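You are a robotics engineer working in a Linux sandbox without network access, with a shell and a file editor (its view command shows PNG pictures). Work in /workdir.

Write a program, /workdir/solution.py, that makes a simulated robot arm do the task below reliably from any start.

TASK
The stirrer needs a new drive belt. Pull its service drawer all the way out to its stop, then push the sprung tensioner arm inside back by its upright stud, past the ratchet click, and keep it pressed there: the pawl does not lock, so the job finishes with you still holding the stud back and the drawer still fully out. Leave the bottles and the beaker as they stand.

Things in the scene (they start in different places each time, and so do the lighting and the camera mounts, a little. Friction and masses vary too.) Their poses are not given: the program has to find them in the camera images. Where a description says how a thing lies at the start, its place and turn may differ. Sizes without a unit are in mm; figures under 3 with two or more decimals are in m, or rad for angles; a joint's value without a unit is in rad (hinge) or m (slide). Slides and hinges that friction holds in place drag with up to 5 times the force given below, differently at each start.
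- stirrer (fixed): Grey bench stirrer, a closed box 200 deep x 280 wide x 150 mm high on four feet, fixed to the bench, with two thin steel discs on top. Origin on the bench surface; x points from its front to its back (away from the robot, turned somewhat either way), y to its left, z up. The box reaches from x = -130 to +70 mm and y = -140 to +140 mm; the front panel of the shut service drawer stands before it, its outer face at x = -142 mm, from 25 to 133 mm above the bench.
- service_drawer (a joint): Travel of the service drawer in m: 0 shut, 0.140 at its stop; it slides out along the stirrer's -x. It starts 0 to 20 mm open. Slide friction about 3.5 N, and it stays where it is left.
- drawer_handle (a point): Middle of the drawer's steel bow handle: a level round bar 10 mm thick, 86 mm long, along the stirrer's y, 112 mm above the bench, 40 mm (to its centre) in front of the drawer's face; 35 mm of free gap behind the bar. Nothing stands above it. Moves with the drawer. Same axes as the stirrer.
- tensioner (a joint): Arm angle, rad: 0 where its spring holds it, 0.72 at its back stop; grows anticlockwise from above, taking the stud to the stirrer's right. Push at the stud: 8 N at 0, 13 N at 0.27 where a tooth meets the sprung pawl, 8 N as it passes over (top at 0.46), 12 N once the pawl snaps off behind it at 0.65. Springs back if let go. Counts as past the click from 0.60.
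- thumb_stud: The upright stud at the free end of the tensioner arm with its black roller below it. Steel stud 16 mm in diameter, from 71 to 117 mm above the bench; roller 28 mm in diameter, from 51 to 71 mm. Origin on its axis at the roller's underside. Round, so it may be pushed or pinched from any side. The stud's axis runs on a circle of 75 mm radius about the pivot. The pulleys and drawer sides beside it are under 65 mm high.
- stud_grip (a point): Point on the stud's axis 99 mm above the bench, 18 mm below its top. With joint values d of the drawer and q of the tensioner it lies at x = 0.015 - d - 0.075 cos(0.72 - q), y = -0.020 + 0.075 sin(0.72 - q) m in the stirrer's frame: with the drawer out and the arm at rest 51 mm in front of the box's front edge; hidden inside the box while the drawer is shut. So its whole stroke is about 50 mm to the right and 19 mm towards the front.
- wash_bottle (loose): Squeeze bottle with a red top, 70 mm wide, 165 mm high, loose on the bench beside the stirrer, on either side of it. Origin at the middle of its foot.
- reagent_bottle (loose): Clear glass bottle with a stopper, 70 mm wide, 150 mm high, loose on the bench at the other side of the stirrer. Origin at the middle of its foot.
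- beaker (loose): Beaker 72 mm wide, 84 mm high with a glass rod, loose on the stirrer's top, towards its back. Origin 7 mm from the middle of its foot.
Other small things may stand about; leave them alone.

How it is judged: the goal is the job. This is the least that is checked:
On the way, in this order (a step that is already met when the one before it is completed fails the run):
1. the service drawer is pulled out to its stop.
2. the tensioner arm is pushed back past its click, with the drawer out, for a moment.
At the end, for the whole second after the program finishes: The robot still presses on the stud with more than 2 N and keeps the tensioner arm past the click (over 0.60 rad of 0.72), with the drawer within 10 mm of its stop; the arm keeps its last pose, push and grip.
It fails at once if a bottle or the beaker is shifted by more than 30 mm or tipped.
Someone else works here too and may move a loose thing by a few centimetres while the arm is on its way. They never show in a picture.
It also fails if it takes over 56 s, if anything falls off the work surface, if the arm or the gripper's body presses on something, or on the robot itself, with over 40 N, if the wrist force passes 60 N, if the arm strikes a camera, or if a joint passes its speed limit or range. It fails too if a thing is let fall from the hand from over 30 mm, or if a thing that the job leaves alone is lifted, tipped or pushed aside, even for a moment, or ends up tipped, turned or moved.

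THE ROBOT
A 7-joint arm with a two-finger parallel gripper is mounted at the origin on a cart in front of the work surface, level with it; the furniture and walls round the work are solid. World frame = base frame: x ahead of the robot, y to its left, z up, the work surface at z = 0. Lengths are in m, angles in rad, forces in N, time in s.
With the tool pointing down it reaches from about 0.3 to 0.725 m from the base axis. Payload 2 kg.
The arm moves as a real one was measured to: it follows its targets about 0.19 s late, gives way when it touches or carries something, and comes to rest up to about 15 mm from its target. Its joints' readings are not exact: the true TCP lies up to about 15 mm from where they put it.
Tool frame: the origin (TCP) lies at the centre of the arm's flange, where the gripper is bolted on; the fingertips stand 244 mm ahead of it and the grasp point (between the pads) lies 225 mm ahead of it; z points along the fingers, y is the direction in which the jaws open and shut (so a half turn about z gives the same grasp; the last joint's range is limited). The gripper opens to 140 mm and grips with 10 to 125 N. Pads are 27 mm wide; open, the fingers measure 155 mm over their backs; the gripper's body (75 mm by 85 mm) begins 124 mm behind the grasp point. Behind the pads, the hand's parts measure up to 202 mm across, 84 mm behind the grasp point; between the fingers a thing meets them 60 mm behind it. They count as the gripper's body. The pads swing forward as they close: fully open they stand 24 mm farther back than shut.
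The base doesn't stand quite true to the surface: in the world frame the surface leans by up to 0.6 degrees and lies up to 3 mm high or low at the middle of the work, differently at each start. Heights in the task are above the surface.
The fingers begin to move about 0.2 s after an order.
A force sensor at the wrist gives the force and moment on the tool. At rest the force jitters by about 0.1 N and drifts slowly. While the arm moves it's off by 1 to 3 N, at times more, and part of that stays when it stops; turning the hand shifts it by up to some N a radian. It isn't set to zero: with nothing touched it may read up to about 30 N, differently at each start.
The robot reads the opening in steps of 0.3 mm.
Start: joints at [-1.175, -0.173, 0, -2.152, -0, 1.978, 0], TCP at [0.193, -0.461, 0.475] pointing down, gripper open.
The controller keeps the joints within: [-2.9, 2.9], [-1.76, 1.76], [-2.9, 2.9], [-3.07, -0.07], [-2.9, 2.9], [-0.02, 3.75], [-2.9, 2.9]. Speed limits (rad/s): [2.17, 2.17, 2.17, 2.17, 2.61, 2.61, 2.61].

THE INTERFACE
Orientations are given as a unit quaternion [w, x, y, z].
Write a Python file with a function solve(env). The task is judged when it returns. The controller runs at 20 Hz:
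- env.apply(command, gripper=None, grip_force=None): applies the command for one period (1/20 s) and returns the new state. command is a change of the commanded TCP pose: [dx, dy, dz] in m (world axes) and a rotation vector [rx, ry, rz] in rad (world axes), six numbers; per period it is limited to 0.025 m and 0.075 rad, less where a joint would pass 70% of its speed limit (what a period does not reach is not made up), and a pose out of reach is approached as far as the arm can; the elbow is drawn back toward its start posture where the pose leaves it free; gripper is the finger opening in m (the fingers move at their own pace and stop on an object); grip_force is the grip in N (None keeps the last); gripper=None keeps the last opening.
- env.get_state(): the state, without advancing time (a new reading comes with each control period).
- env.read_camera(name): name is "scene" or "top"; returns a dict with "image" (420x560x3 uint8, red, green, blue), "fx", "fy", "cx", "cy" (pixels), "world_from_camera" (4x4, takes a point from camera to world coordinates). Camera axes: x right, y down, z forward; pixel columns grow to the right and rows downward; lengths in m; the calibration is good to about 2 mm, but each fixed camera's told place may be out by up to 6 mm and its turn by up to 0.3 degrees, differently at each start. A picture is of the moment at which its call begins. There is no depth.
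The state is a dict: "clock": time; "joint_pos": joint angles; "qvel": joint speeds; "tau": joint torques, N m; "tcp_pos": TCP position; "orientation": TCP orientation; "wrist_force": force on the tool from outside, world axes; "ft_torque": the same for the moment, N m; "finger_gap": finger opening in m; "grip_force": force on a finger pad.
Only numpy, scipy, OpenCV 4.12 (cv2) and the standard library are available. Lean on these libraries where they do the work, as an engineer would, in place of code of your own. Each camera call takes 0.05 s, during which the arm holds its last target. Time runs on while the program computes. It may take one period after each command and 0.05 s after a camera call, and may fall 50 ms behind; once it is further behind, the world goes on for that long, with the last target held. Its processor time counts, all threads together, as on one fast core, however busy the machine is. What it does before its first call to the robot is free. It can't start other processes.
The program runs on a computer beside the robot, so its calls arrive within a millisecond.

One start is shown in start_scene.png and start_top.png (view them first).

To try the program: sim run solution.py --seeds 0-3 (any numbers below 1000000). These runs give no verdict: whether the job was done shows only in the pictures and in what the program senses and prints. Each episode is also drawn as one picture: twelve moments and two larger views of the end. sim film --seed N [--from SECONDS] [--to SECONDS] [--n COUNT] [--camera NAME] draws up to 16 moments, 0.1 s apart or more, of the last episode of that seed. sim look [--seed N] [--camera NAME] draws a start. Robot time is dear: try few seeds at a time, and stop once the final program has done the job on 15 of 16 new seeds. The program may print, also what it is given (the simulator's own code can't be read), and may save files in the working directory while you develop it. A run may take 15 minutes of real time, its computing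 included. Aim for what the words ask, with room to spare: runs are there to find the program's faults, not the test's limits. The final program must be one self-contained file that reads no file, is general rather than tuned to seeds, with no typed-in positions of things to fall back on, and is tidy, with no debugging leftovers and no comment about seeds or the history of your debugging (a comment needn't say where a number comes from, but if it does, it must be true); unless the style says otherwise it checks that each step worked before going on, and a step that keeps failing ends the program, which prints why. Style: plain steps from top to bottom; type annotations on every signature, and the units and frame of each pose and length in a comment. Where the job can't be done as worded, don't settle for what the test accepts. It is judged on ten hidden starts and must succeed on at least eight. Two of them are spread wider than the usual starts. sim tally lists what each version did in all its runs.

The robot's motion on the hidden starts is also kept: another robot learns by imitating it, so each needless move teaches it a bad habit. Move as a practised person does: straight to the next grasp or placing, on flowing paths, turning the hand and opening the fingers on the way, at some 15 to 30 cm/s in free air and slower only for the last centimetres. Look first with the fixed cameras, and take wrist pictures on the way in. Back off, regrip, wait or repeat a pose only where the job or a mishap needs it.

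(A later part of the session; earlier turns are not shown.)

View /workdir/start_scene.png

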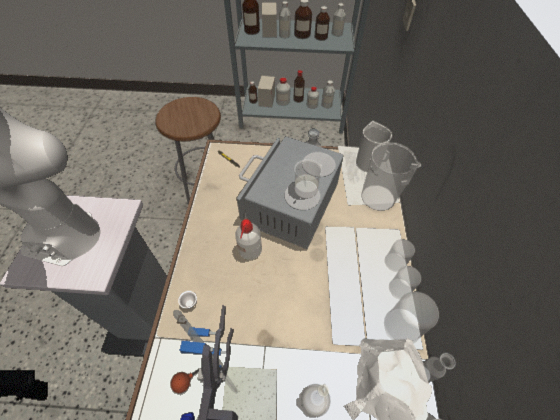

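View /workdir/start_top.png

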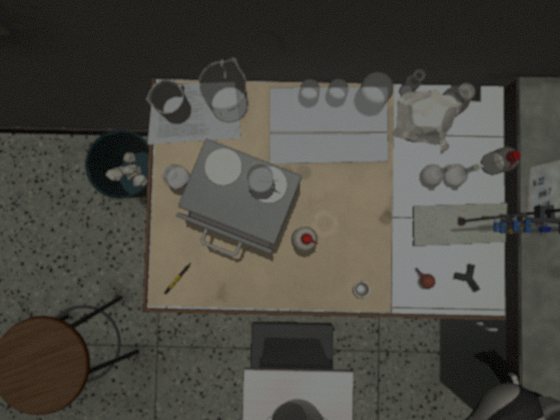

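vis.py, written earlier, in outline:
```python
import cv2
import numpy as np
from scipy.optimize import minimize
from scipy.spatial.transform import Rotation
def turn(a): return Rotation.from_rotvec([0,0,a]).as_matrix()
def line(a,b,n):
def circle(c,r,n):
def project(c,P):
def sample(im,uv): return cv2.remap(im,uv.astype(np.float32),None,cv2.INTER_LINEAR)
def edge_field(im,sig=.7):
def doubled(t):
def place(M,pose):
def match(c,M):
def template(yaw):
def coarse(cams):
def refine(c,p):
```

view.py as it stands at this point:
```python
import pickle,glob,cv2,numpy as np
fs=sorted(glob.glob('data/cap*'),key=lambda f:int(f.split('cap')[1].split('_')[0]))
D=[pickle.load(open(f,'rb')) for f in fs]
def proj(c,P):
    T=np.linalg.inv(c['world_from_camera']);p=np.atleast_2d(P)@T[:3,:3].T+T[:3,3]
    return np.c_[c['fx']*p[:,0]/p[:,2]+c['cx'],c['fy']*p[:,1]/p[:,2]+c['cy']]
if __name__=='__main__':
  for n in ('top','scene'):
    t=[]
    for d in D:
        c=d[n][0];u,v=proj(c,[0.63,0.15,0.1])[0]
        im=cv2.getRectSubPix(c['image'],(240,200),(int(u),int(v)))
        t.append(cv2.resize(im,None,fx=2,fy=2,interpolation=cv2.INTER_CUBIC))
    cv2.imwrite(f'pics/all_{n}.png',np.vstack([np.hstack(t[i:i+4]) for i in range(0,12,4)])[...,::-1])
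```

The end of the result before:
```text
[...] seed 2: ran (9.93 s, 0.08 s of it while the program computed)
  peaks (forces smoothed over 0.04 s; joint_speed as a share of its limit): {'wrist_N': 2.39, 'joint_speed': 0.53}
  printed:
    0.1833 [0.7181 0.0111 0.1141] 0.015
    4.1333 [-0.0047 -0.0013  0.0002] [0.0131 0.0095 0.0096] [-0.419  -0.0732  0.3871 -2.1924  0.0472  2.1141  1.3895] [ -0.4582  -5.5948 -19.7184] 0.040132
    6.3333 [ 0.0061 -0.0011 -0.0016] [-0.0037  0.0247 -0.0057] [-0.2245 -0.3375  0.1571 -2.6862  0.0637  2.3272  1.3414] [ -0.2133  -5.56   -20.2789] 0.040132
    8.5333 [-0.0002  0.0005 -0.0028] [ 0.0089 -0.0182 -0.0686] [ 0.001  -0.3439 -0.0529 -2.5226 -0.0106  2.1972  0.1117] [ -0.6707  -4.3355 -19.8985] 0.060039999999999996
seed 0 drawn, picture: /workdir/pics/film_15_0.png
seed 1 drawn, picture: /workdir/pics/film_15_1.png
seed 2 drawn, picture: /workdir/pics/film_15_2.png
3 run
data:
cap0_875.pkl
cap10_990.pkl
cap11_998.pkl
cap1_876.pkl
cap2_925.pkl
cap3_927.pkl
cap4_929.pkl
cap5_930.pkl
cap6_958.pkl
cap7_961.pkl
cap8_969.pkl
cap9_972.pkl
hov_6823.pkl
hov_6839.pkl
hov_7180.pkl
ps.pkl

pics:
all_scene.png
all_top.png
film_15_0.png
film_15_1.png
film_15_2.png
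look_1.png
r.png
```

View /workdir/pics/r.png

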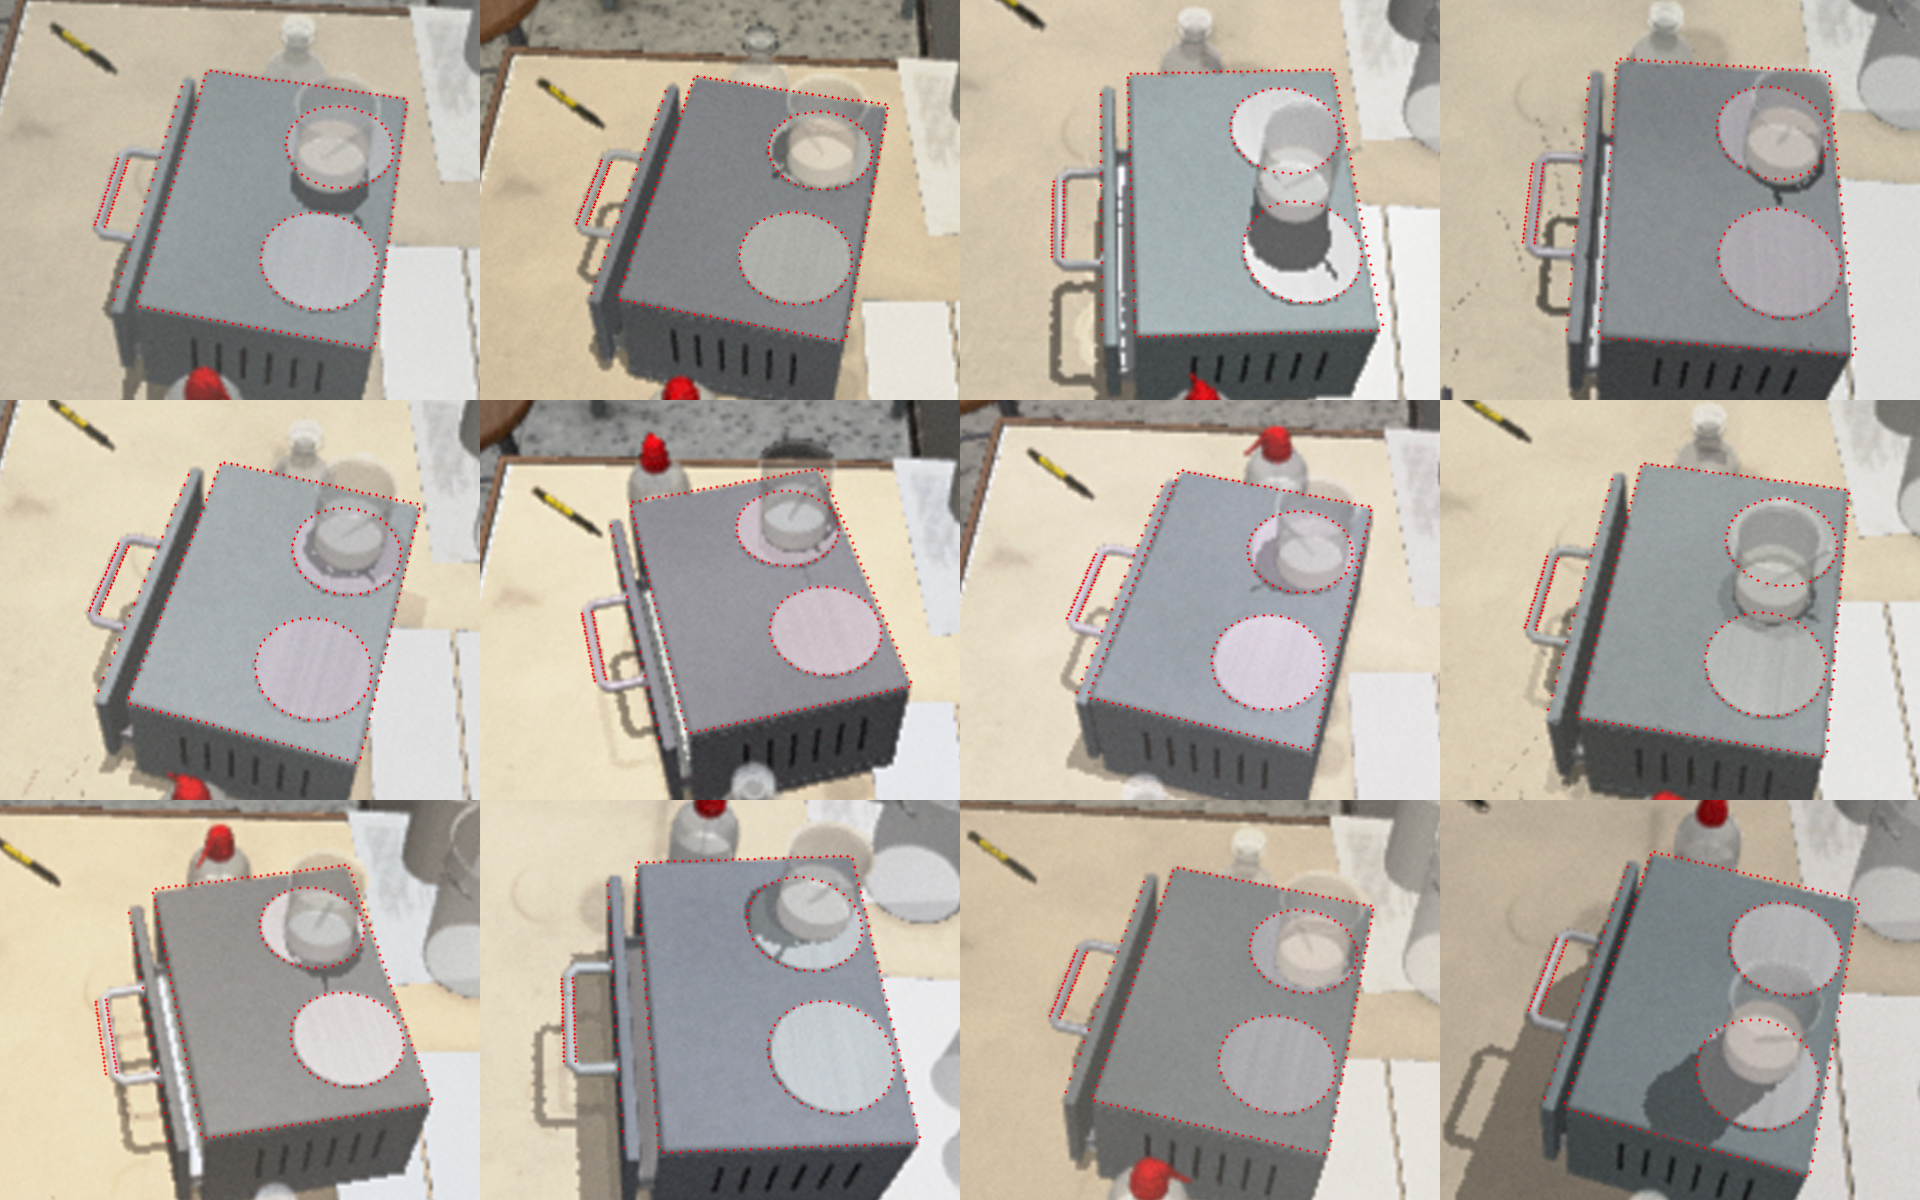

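```bash
cd /workdir; cat > h.py <<'E'
from vis import *
import pickle,glob
np.set_printoptions(precision=4,suppress=True,linewidth=200)
rows=[]
for f in sorted(glob.glob('data/hov*')):
    d=pickle.load(open(f,'rb'));T=[]
    for s,c,s2,c2 in d['pics']:
        R=Rotation.from_quat(s['orientation'],scalar_first=True).as_matrix();g=s['finger_gap']/2
        im=cv2.resize(c['image'],None,fx=5,fy=5,interpolation=cv2.INTER_CUBIC)
        P=np.array([[x,sg*y,z] for x in(-.0135,.0135) for sg in(-1,1) for y in(g,g+.0075) for z in(.244,)]+[[0,0,.17]])@R.T+s['tcp_pos']
        uv=(project(c,P)+.5)*5-.5
        for u in uv:cv2.circle(im,tuple(np.round(u).astype(int)),2,(255,0,0),-1)
        T.append(cv2.getRectSubPix(im,(400,480),tuple(uv[-1])))
    rows.append(np.hstack(T))
cv2.imwrite('pics/r.png',np.vstack(rows)[...,::-1])
for s,p,q in d['log'][::3]:
    print(round(s['clock'],2),p,s['tcp_pos']-p,(Rotation.from_quat(s['orientation'],scalar_first=True)*Rotation.from_quat(q,scalar_first=True).inv()).as_rotvec(),s['wrist_force'].round(1),s['ft_torque'].round(2),round(s['finger_gap'],3))
E
python3 h.py
```

View /workdir/pics/r.png

View /workdir/pics/film_15_0.png

```text
0.23 [ 0.1929 -0.4613  0.4758] [-0. -0.  0.] [-0.  0.  0.] [ -0.6  -5.1 -20.2] [ 0.13 -0.3   0.07] 0.14
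0.38 [ 0.1938 -0.4602  0.4757] [-0.0009 -0.0012  0.0002] [-0.      0.      0.0008] [ -0.8  -5.3 -20. ] [ 0.14 -0.3   0.07] 0.14
0.53 [ 0.1972 -0.4554  0.475 ] [-0.0038 -0.0057  0.0008] [-0.0001  0.0002  0.0048] [ -0.5  -5.3 -20.2] [ 0.11 -0.27  0.07] 0.105
0.68 [ 0.2046 -0.4454  0.4737] [-0.0083 -0.0144  0.002 ] [-0.0001  0.0013  0.016 ] [ -0.4  -5.1 -19.8] [ 0.1  -0.26  0.08] 0.068
0.83 [ 0.2165 -0.4292  0.4714] [-0.0128 -0.0257  0.0019] [0.0036 0.005  0.0251] [ -0.9  -6.5 -19.8] [ 0.05 -0.26  0.08] 0.04
0.98 [ 0.233  -0.4065  0.4683] [-0.0168 -0.036   0.0019] [0.0084 0.0116 0.0329] [ -1.5  -5.5 -18.5] [ 0.04 -0.28  0.07] 0.04
1.13 [ 0.2541 -0.3777  0.4644] [-0.0203 -0.0442  0.003 ] [0.0127 0.0174 0.0402] [ -0.7  -7.2 -18.8] [ 0.04 -0.3   0.09] 0.04
1.28 [ 0.2791 -0.3436  0.4597] [-0.0233 -0.0503  0.0048] [0.0172 0.0205 0.0465] [ -0.8  -7.9 -20.3] [ 0.04 -0.32  0.08] 0.04
1.43 [ 0.3071 -0.3054  0.4544] [-0.0256 -0.0545  0.0062] [0.0178 0.0214 0.0518] [ -0.   -6.3 -22.2] [ 0.05 -0.34  0.08] 0.04
1.58 [ 0.3371 -0.2644  0.4488] [-0.0272 -0.0563  0.007 ] [0.0162 0.0218 0.0559] [ -0.8  -3.6 -20.2] [ 0.07 -0.36  0.07] 0.04
1.73 [ 0.3679 -0.2223  0.443 ] [-0.0284 -0.0557  0.0073] [0.0128 0.0218 0.0584] [ -0.5  -6.1 -21. ] [ 0.08 -0.39  0.06] 0.04
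1.88 [ 0.3983 -0.1807  0.4373] [-0.0292 -0.0531  0.0075] [0.0078 0.0212 0.0589] [ -0.1  -5.5 -18.6] [ 0.1  -0.4   0.07] 0.04
2.03 [ 0.4271 -0.1414  0.4319] [-0.0311 -0.0482  0.0087] [-0.0014  0.0184  0.057 ] [ -0.4  -4.4 -20.2] [ 0.14 -0.43  0.07] 0.04
2.18 [ 0.4532 -0.1058  0.427 ] [-0.0343 -0.0414  0.0082] [-0.0139  0.014   0.0534] [  0.5  -1.9 -20.5] [ 0.18 -0.39  0.08] 0.04
2.43 [ 0.4757 -0.0751  0.4228] [-0.0281 -0.0237  0.0049] [-0.013   0.0099  0.0421] [ -1.8  -5.2 -20.2] [ 0.13 -0.35  0.09] 0.04
2.58 [ 0.4938 -0.0503  0.4194] [-0.0316 -0.0307  0.006 ] [-0.003   0.004   0.0326] [ -1.1  -5.5 -19.7] [ 0.02 -0.36  0.08] 0.04
2.83 [ 0.5072 -0.032   0.4168] [-0.0173 -0.0103  0.0037] [0.0045 0.0031 0.0209] [ -1.   -3.1 -21.4] [ 0.27 -0.51  0.08] 0.04
2.98 [ 0.516  -0.02    0.4152] [-0.0173 -0.0124  0.0028] [0.0078 0.0064 0.0208] [ -0.6  -5.8 -20.3] [ 0.06 -0.39  0.09] 0.04
3.13 [ 0.5207 -0.0136  0.4143] [-0.0139 -0.0096  0.0022] [0.0078 0.0074 0.0165] [ -0.2  -5.4 -19.7] [ 0.07 -0.41  0.08] 0.04
3.28 [ 0.5223 -0.0115  0.414 ] [-0.0092 -0.0035  0.0013] [0.0091 0.0083 0.0138] [ -0.   -5.3 -20.7] [ 0.11 -0.43  0.08] 0.04
3.43 [ 0.5224 -0.0113  0.414 ] [-0.006  -0.0004  0.0004] [0.0109 0.0093 0.0117] [ -0.2  -5.  -20.2] [ 0.09 -0.43  0.08] 0.04
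3.58 [ 0.5224 -0.0113  0.414 ] [-0.0049 -0.0008 -0.    ] [0.0121 0.0098 0.0102] [ -0.4  -5.8 -20. ] [ 0.06 -0.4   0.09] 0.04
3.73 [ 0.5224 -0.0113  0.414 ] [-0.0047 -0.0015 -0.0001] [0.0127 0.0098 0.0094] [ -0.5  -5.9 -19.8] [ 0.04 -0.41  0.08] 0.04
3.88 [ 0.5224 -0.0113  0.414 ] [-0.0047 -0.0015  0.    ] [0.0129 0.0097 0.0094] [ -0.6  -5.5 -19.7] [ 0.05 -0.39  0.08] 0.04
4.03 [ 0.5224 -0.0113  0.414 ] [-0.0047 -0.0013  0.0001] [0.013  0.0095 0.0095] [ -0.4  -5.7 -19.9] [ 0.06 -0.4   0.09] 0.04
4.28 [ 0.5223 -0.0113  0.414 ] [-0.0047 -0.0012  0.0002] [0.0134 0.0096 0.0096] [ -0.2  -5.6 -19.6] [ 0.05 -0.4   0.09] 0.04
4.43 [ 0.5197 -0.0116  0.4126] [-0.002  -0.0009  0.0015] [0.0136 0.0097 0.0097] [ -0.2  -5.6 -19.7] [ 0.05 -0.39  0.08] 0.04
4.58 [ 0.5103 -0.0127  0.4075] [ 0.0073 -0.0002  0.0066] [0.0147 0.0098 0.0092] [  0.   -5.4 -19.2] [ 0.05 -0.43  0.09] 0.04
4.73 [ 0.4932 -0.0147  0.3983] [0.0225 0.0008 0.012 ] [0.016  0.014  0.0072] [  1.1  -5.6 -18.3] [ 0.05 -0.47  0.08] 0.04
4.88 [ 0.47   -0.0173  0.3858] [0.0373 0.0015 0.0128] [0.0142 0.0209 0.0022] [  1.3  -6.2 -19.2] [ 0.07 -0.52  0.08] 0.04
5.03 [ 0.4442 -0.0203  0.3718] [0.0456 0.002  0.0121] [ 0.0066  0.028  -0.0037] [ -1.1  -5.2 -21.7] [ 0.07 -0.51  0.08] 0.04
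5.18 [ 0.4197 -0.0231  0.3586] [0.0462 0.0021 0.011 ] [-0.0022  0.0328 -0.0041] [ -0.4  -6.2 -21.6] [ 0.08 -0.47  0.08] 0.04
5.33 [ 0.4002 -0.0253  0.3481] [0.04   0.0014 0.0083] [-0.0059  0.035  -0.0043] [ -0.8  -5.2 -21.5] [ 0.09 -0.43  0.08] 0.04
5.48 [ 0.3882 -0.0267  0.3417] [0.0291 0.0002 0.0041] [-0.0083  0.0353 -0.0049] [ -1.9  -4.7 -20.8] [ 0.07 -0.39  0.08] 0.04
5.63 [ 0.3837 -0.0272  0.3392] [ 0.0172 -0.0008 -0.0003] [-0.0105  0.0338 -0.0053] [ -1.5  -5.3 -20.3] [ 0.09 -0.37  0.07] 0.04
5.78 [ 0.3833 -0.0273  0.339 ] [ 0.0089 -0.0013 -0.0027] [-0.0115  0.0309 -0.0059] [ -1.1  -5.4 -19.7] [ 0.09 -0.37  0.08] 0.04
5.93 [ 0.3833 -0.0273  0.339 ] [ 0.0062 -0.0011 -0.0024] [-0.0103  0.0277 -0.006 ] [ -1.1  -5.8 -20.1] [ 0.09 -0.42  0.09] 0.04
6.08 [ 0.3833 -0.0273  0.339 ] [ 0.0061 -0.001  -0.0019] [-0.008   0.0258 -0.0057] [ -0.9  -5.5 -20.1] [ 0.09 -0.43  0.07] 0.04
6.23 [ 0.3833 -0.0273  0.339 ] [ 0.0061 -0.0011 -0.0017] [-0.0054  0.025  -0.0058] [ -0.5  -5.4 -20.1] [ 0.08 -0.43  0.08] 0.04
6.48 [ 0.3833 -0.0273  0.339 ] [ 0.006  -0.0011 -0.0016] [-0.0015  0.0243 -0.0061] [ -0.5  -5.5 -20.1] [ 0.08 -0.44  0.08] 0.04
6.63 [ 0.384  -0.0272  0.3402] [ 0.0052 -0.001  -0.0027] [-0.0005  0.024  -0.0316] [ -0.9  -5.7 -20.3] [ 0.07 -0.44  0.07] 0.04
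6.78 [ 0.3867 -0.0269  0.3446] [ 0.0026 -0.0009 -0.0069] [ 0.0014  0.0235 -0.1053] [  0.   -5.6 -20.7] [ 0.08 -0.42  0.07] 0.06
6.93 [ 0.3916 -0.0263  0.3526] [-0.0021 -0.0008 -0.0136] [ 0.0045  0.0202 -0.1991] [ -0.6  -5.3 -19.6] [ 0.1  -0.37  0.05] 0.06
7.08 [ 0.3982 -0.0255  0.3635] [-0.0059 -0.001  -0.019 ] [ 0.0048  0.0076 -0.2813] [ -1.   -4.9 -19.9] [ 0.13 -0.32  0.06] 0.06
7.23 [ 0.4056 -0.0247  0.3756] [-0.0072 -0.0011 -0.0215] [ 0.006  -0.0053 -0.3363] [ -0.8  -5.3 -19.6] [ 0.18 -0.31  0.07] 0.06
7.38 [ 0.4126 -0.0239  0.387 ] [-0.0072 -0.0009 -0.0206] [ 0.0071 -0.0086 -0.3594] [ -1.5  -4.8 -20.4] [ 0.21 -0.25  0.06] 0.06
7.53 [ 0.4182 -0.0233  0.3961] [-0.0059 -0.0006 -0.0168] [ 0.0081 -0.0114 -0.3296] [  0.2  -5.2 -19.5] [ 0.24 -0.21  0.05] 0.06
7.68 [ 0.4216 -0.0229  0.4017] [-0.0039 -0.0003 -0.0115] [ 0.009  -0.0144 -0.2531] [  0.   -6.  -19.4] [ 0.26 -0.18  0.04] 0.06
7.83 [ 0.4229 -0.0227  0.4038] [-0.0018  0.0001 -0.0064] [ 0.0094 -0.0169 -0.1629] [ -1.   -6.4 -20. ] [ 0.25 -0.13  0.03] 0.06
7.98 [ 0.423  -0.0227  0.404 ] [-0.0003  0.0004 -0.0033] [ 0.0092 -0.0184 -0.0991] [ -0.7  -4.5 -19.4] [ 0.25 -0.1   0.02] 0.06
8.13 [ 0.423  -0.0227  0.404 ] [-0.0001  0.0005 -0.0028] [ 0.009  -0.0185 -0.0773] [ -0.6  -4.3 -19.8] [ 0.26 -0.08  0.01] 0.06
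8.28 [ 0.423  -0.0227  0.404 ] [-0.0002  0.0005 -0.0028] [ 0.009  -0.0182 -0.0711] [ -0.6  -4.4 -20. ] [ 0.25 -0.07  0.01] 0.06
8.43 [ 0.423  -0.0227  0.404 ] [-0.0002  0.0005 -0.0028] [ 0.0089 -0.0182 -0.0692] [ -0.6  -4.5 -20. ] [ 0.25 -0.07  0.  ] 0.06
```

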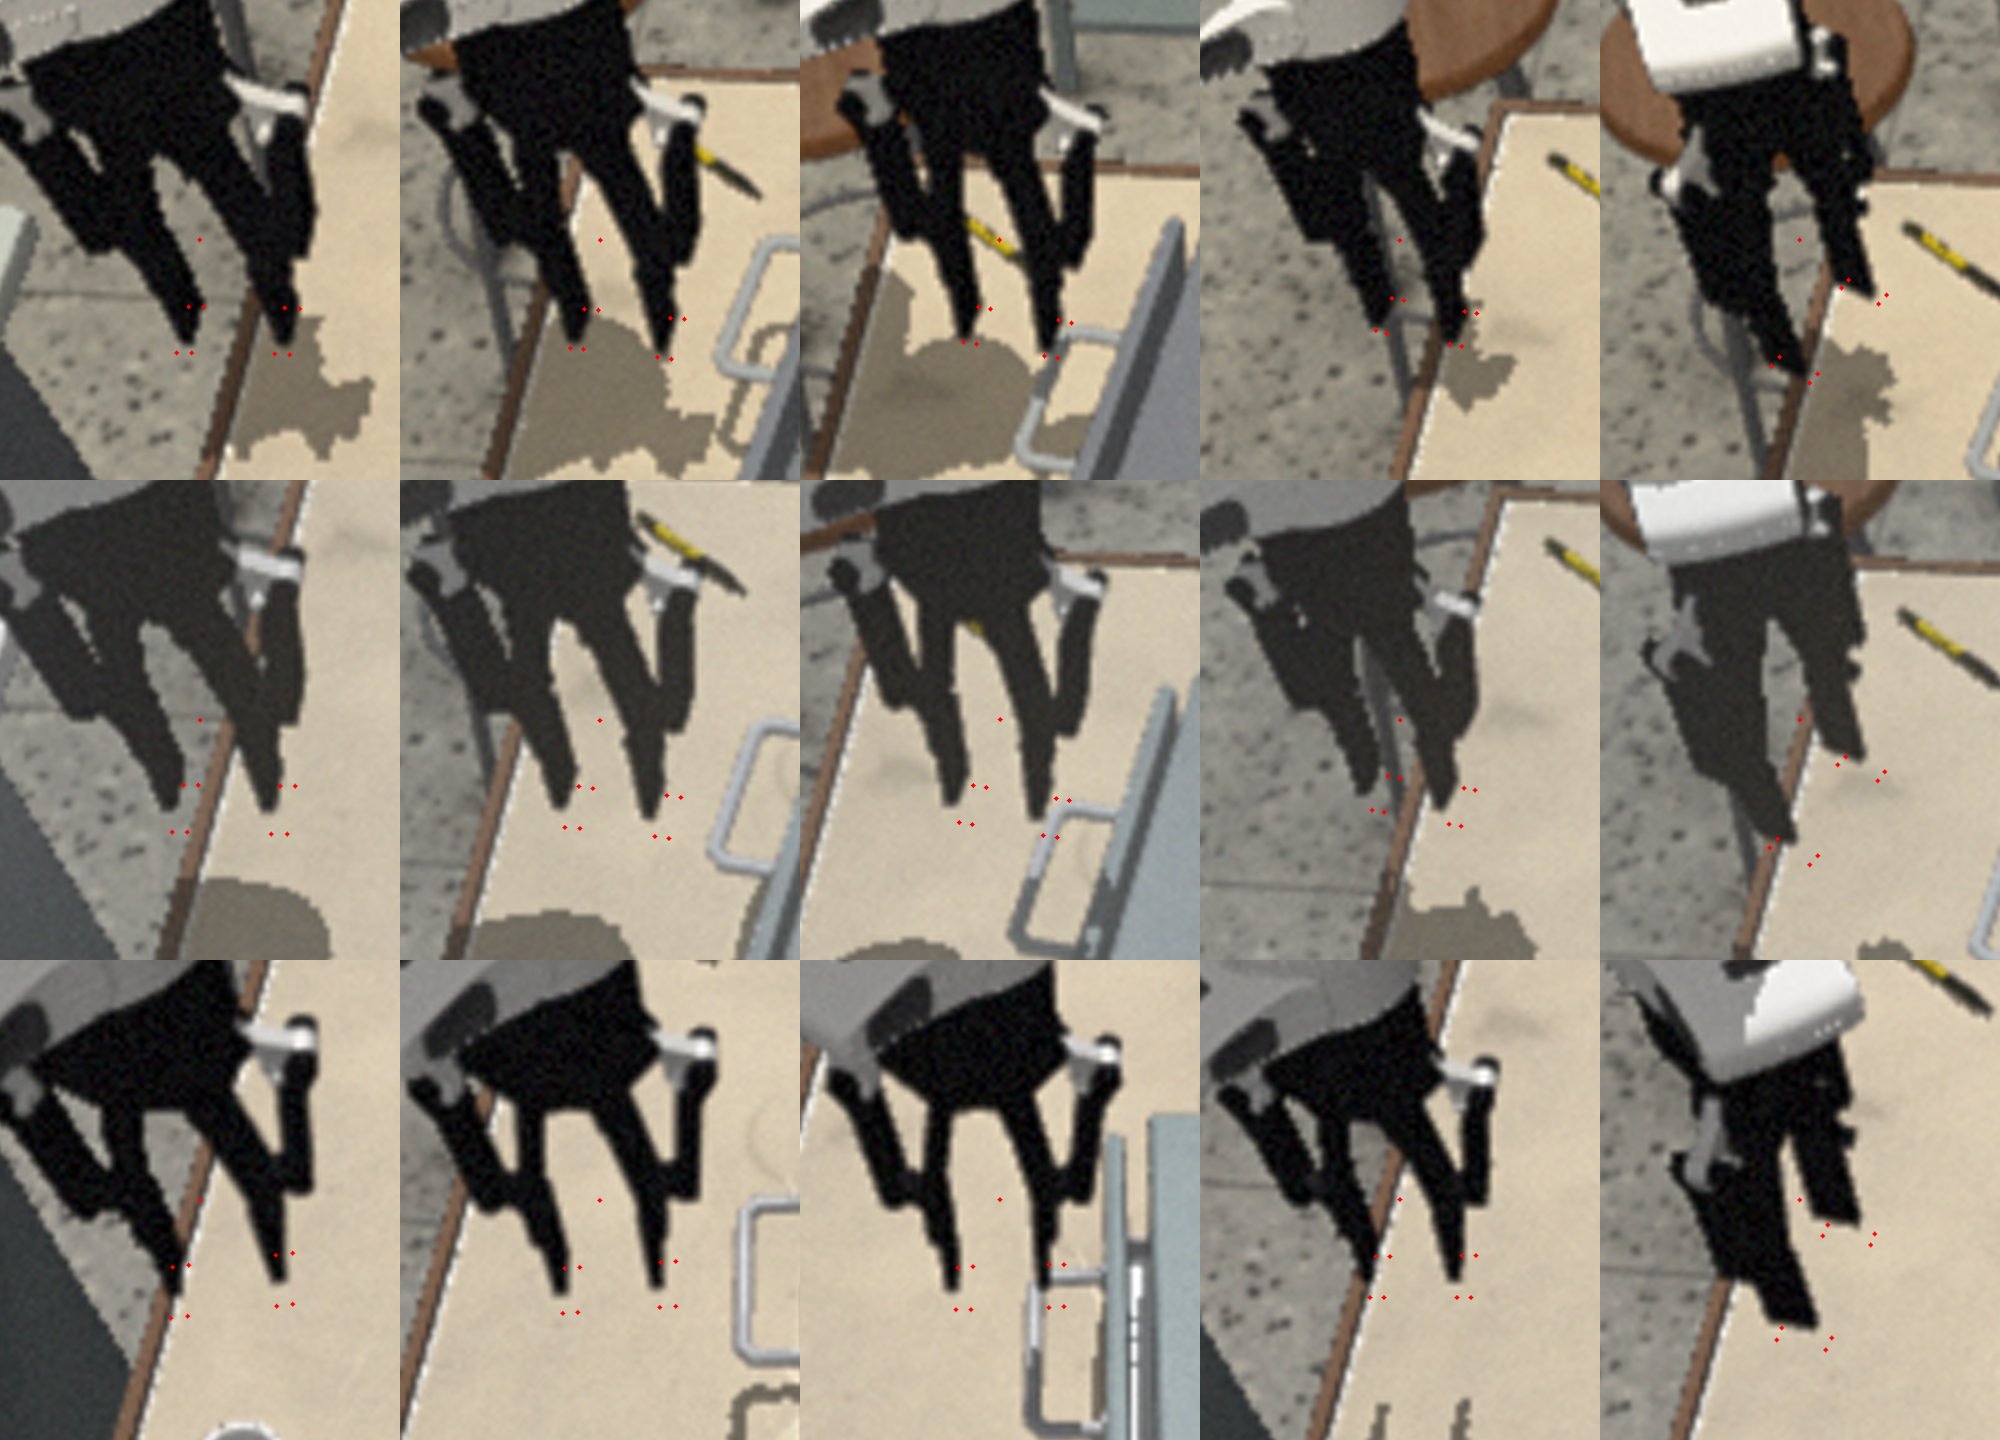

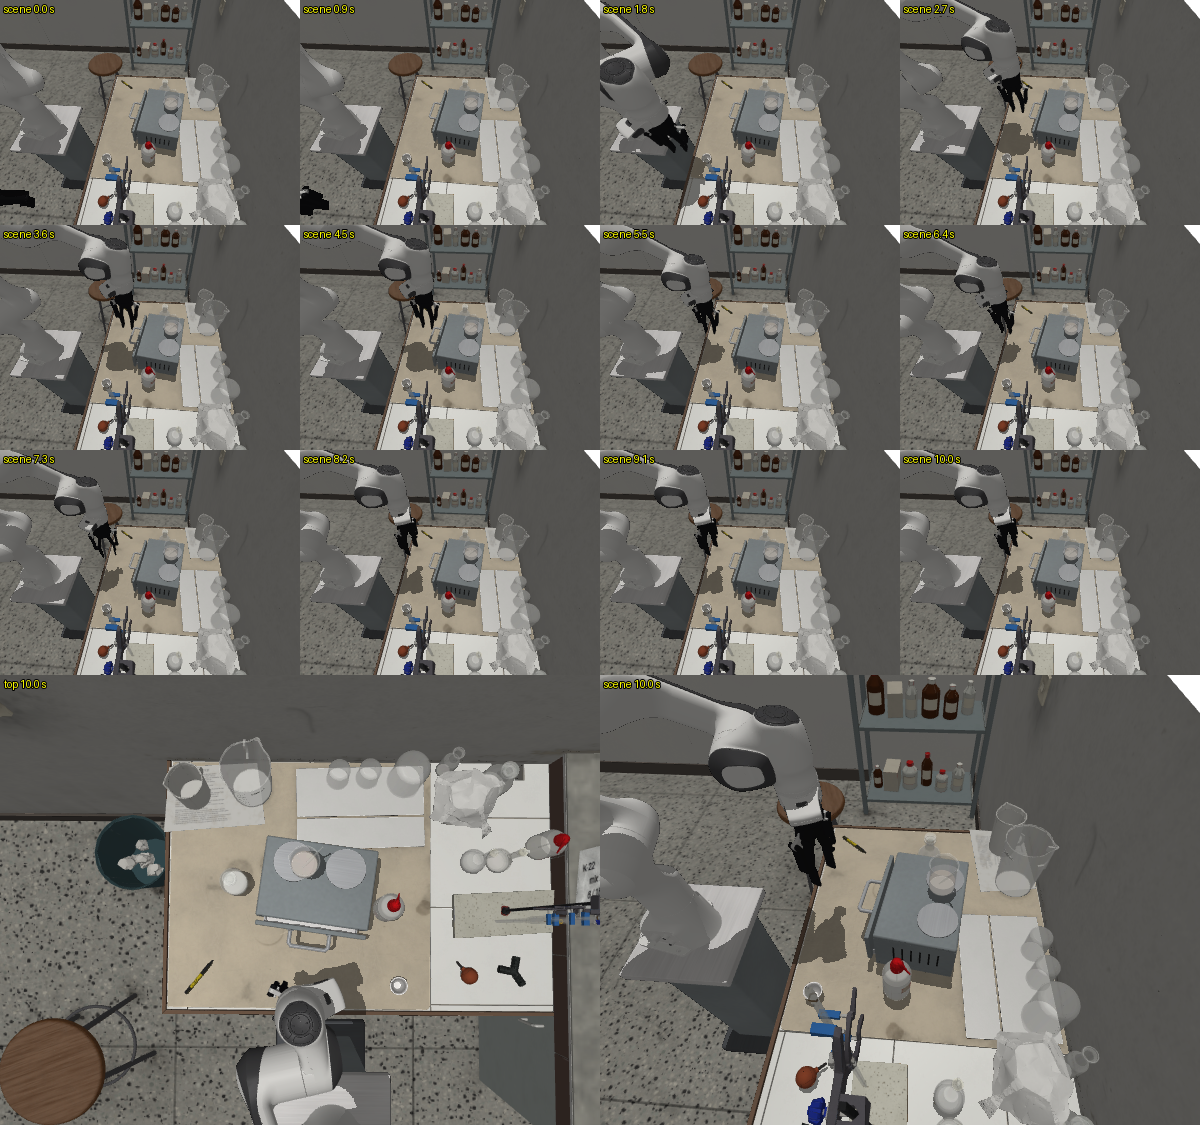

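```bash
cd /workdir; cat > h2.py <<'E'
from vis import *
from view import D
import pickle,glob,time,itertools
np.set_printoptions(precision=4,suppress=True,linewidth=200)
for d in D:
    cams=[d['scene'][0],d['top'][0]];F,o,oo,s=find(cams);r=[]
    ds=np.arange(-.004,.15,.001)
    for c,f in zip(cams,F):
        L=np.log(c['image'].astype(np.float32)+10);b=L[...,2]-L[...,0]
        def prof(dx):
            P=np.array([place(line((-.182-k+dx,-.04,.112),(-.182-k+dx,.04,.112),20),f[0])[:,:3] for k in ds])
            return sample(b,project(c,P)).mean(1)
        S=(prof(-.002)+prof(.002))/2-(prof(-.011)+prof(.011))/2
        r+=[ds[S.argmax()],S.max(),S[abs(ds-ds[S.argmax()])>.008].max()]
    print(round(o,3),oo,np.array(r))
Z=4
def hand(c,s):
    R=Rotation.from_quat(s['orientation'],scalar_first=True).as_matrix();g=s['finger_gap']/2
    tip=s['tcp_pos']+R[:,2]*.243;c0=project(c,tip);N=40*Z
    def mask(length,m):
        M=np.zeros((N,N),np.uint8)
        for sg in(-1,1):
            P=np.array([[x,sg*y,z] for z,th in((m,.0075),(-length,.0075+.08*length)) for x in(-.0135-m,.0135+m) for y in(g-m,g+th+m)])@R.T+tip
            uv=(project(c,P)-c0)*Z+(N-1)/2
            cv2.fillConvexPoly(M,cv2.convexHull(np.round(uv).astype(np.int32)),1)
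        return M
    inside=mask(.04,0).astype(np.float32);ring=(mask(.03,.007)>mask(.07,0)).astype(np.float32)
    T=ring/ring.sum()-inside/inside.sum()
    W=12*Z;k=(np.arange(N+2*W)-(N+2*W-1)/2)/Z
    roi=sample(c['image'].max(2).astype(np.float32),np.dstack(np.meshgrid(k,k))+c0)
    black=np.percentile(roi,5);b=np.clip((roi-black-10)/70,0,1).astype(np.float32)
    S=cv2.matchTemplate(b,T,cv2.TM_CCORR);_,sc,_,loc=cv2.minMaxLoc(S)
    sh=(np.array(loc)-W)/Z
    Tc=c['world_from_camera'];p=(tip-Tc[:3,3])@Tc[:3,:3]
    off=Tc[:3,:2]@(sh/[c['fx'],c['fy']]*p[2]);ray=tip-Tc[:3,3];ray/=np.linalg.norm(ray);off-=ray*(ray@off)
    v=cv2.cvtColor(roi.astype(np.uint8),cv2.COLOR_GRAY2BGR)
    cs,_=cv2.findContours(inside.astype(np.uint8),0,1);cv2.drawContours(v,cs,-1,(0,0,255),1,offset=loc)
    return off,sc,v
rows=[]
for f in sorted(glob.glob('data/hov*')):
    d=pickle.load(open(f,'rb'));T=[]
    for s,c,s2,c2 in d['pics']:
        t=time.time();o,sc,v=hand(c,s);print(o*1e3,round(sc,2),round(time.time()-t,3));T.append(v)
    rows.append(np.hstack(T));print()
cv2.imwrite('pics/r.png',cv2.resize(np.vstack(rows),None,fx=1.5,fy=1.5))
E
python3 h2.py
```

View /workdir/pics/r.png

```text
0.012 [0.012 0.013] [0.014  0.1845 0.0947 0.011  0.2144 0.0042]
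0.017 [0.018 0.028] [0.018  0.213  0.0885 0.016  0.2172 0.0222]
0.015 [0.016 0.014] [0.013  0.1877 0.0035 0.015  0.1904 0.0035]
0.014 [0.012 0.016] [0.012  0.1747 0.0046 0.013  0.1868 0.0055]
0.02 [0.019 0.023] [0.022  0.1692 0.0326 0.021  0.1779 0.0071]
0.011 [0.013 0.011] [0.01   0.152  0.0749 0.01   0.1432 0.0054]
0.004 [0.002 0.024] [0.004  0.1407 0.0723 0.007  0.164  0.0055]
0.016 [0.015 0.008] [0.016  0.1624 0.0039 0.015  0.1896 0.0022]
0.014 [0.013 0.015] [0.01   0.1859 0.0077 0.012  0.2171 0.0093]
0.014 [0.012 0.015] [0.013  0.2068 0.0079 0.014  0.2215 0.0047]
0.016 [0.016 0.016] [0.017  0.2141 0.0035 0.014  0.2188 0.0036]
0.008 [0.011 0.008] [0.01   0.1916 0.0029 0.009  0.2055 0.0049]
[-0.2806  4.0831  2.674 ] 0.79 0.01
[-2.6761  3.6972  3.7503] 0.74 0.01
[-4.2132  4.0704  4.7033] 0.71 0.009
[-2.8836  2.2792  3.0669] 0.75 0.009
[-4.092   1.7947  3.1822] 0.7 0.01

[-5.8813  9.0626  7.6064] 0.83 0.01
[-7.4649  8.6614  8.511 ] 0.8 0.01
[-8.4915  7.7408  8.315 ] 0.8 0.009
[-9.4662  6.1941  8.3289] 0.69 0.01
[-11.6857   6.2296   9.2709] 0.77 0.01

[-4.5574 10.2802  6.782 ] 0.76 0.01
[-6.5868 11.4865  8.8093] 0.71 0.01
[-6.7585 10.7752  8.7379] 0.66 0.01
[-6.8947  9.188   7.832 ] 0.75 0.01
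[-8.347   8.1462  7.9533] 0.79 0.009
```

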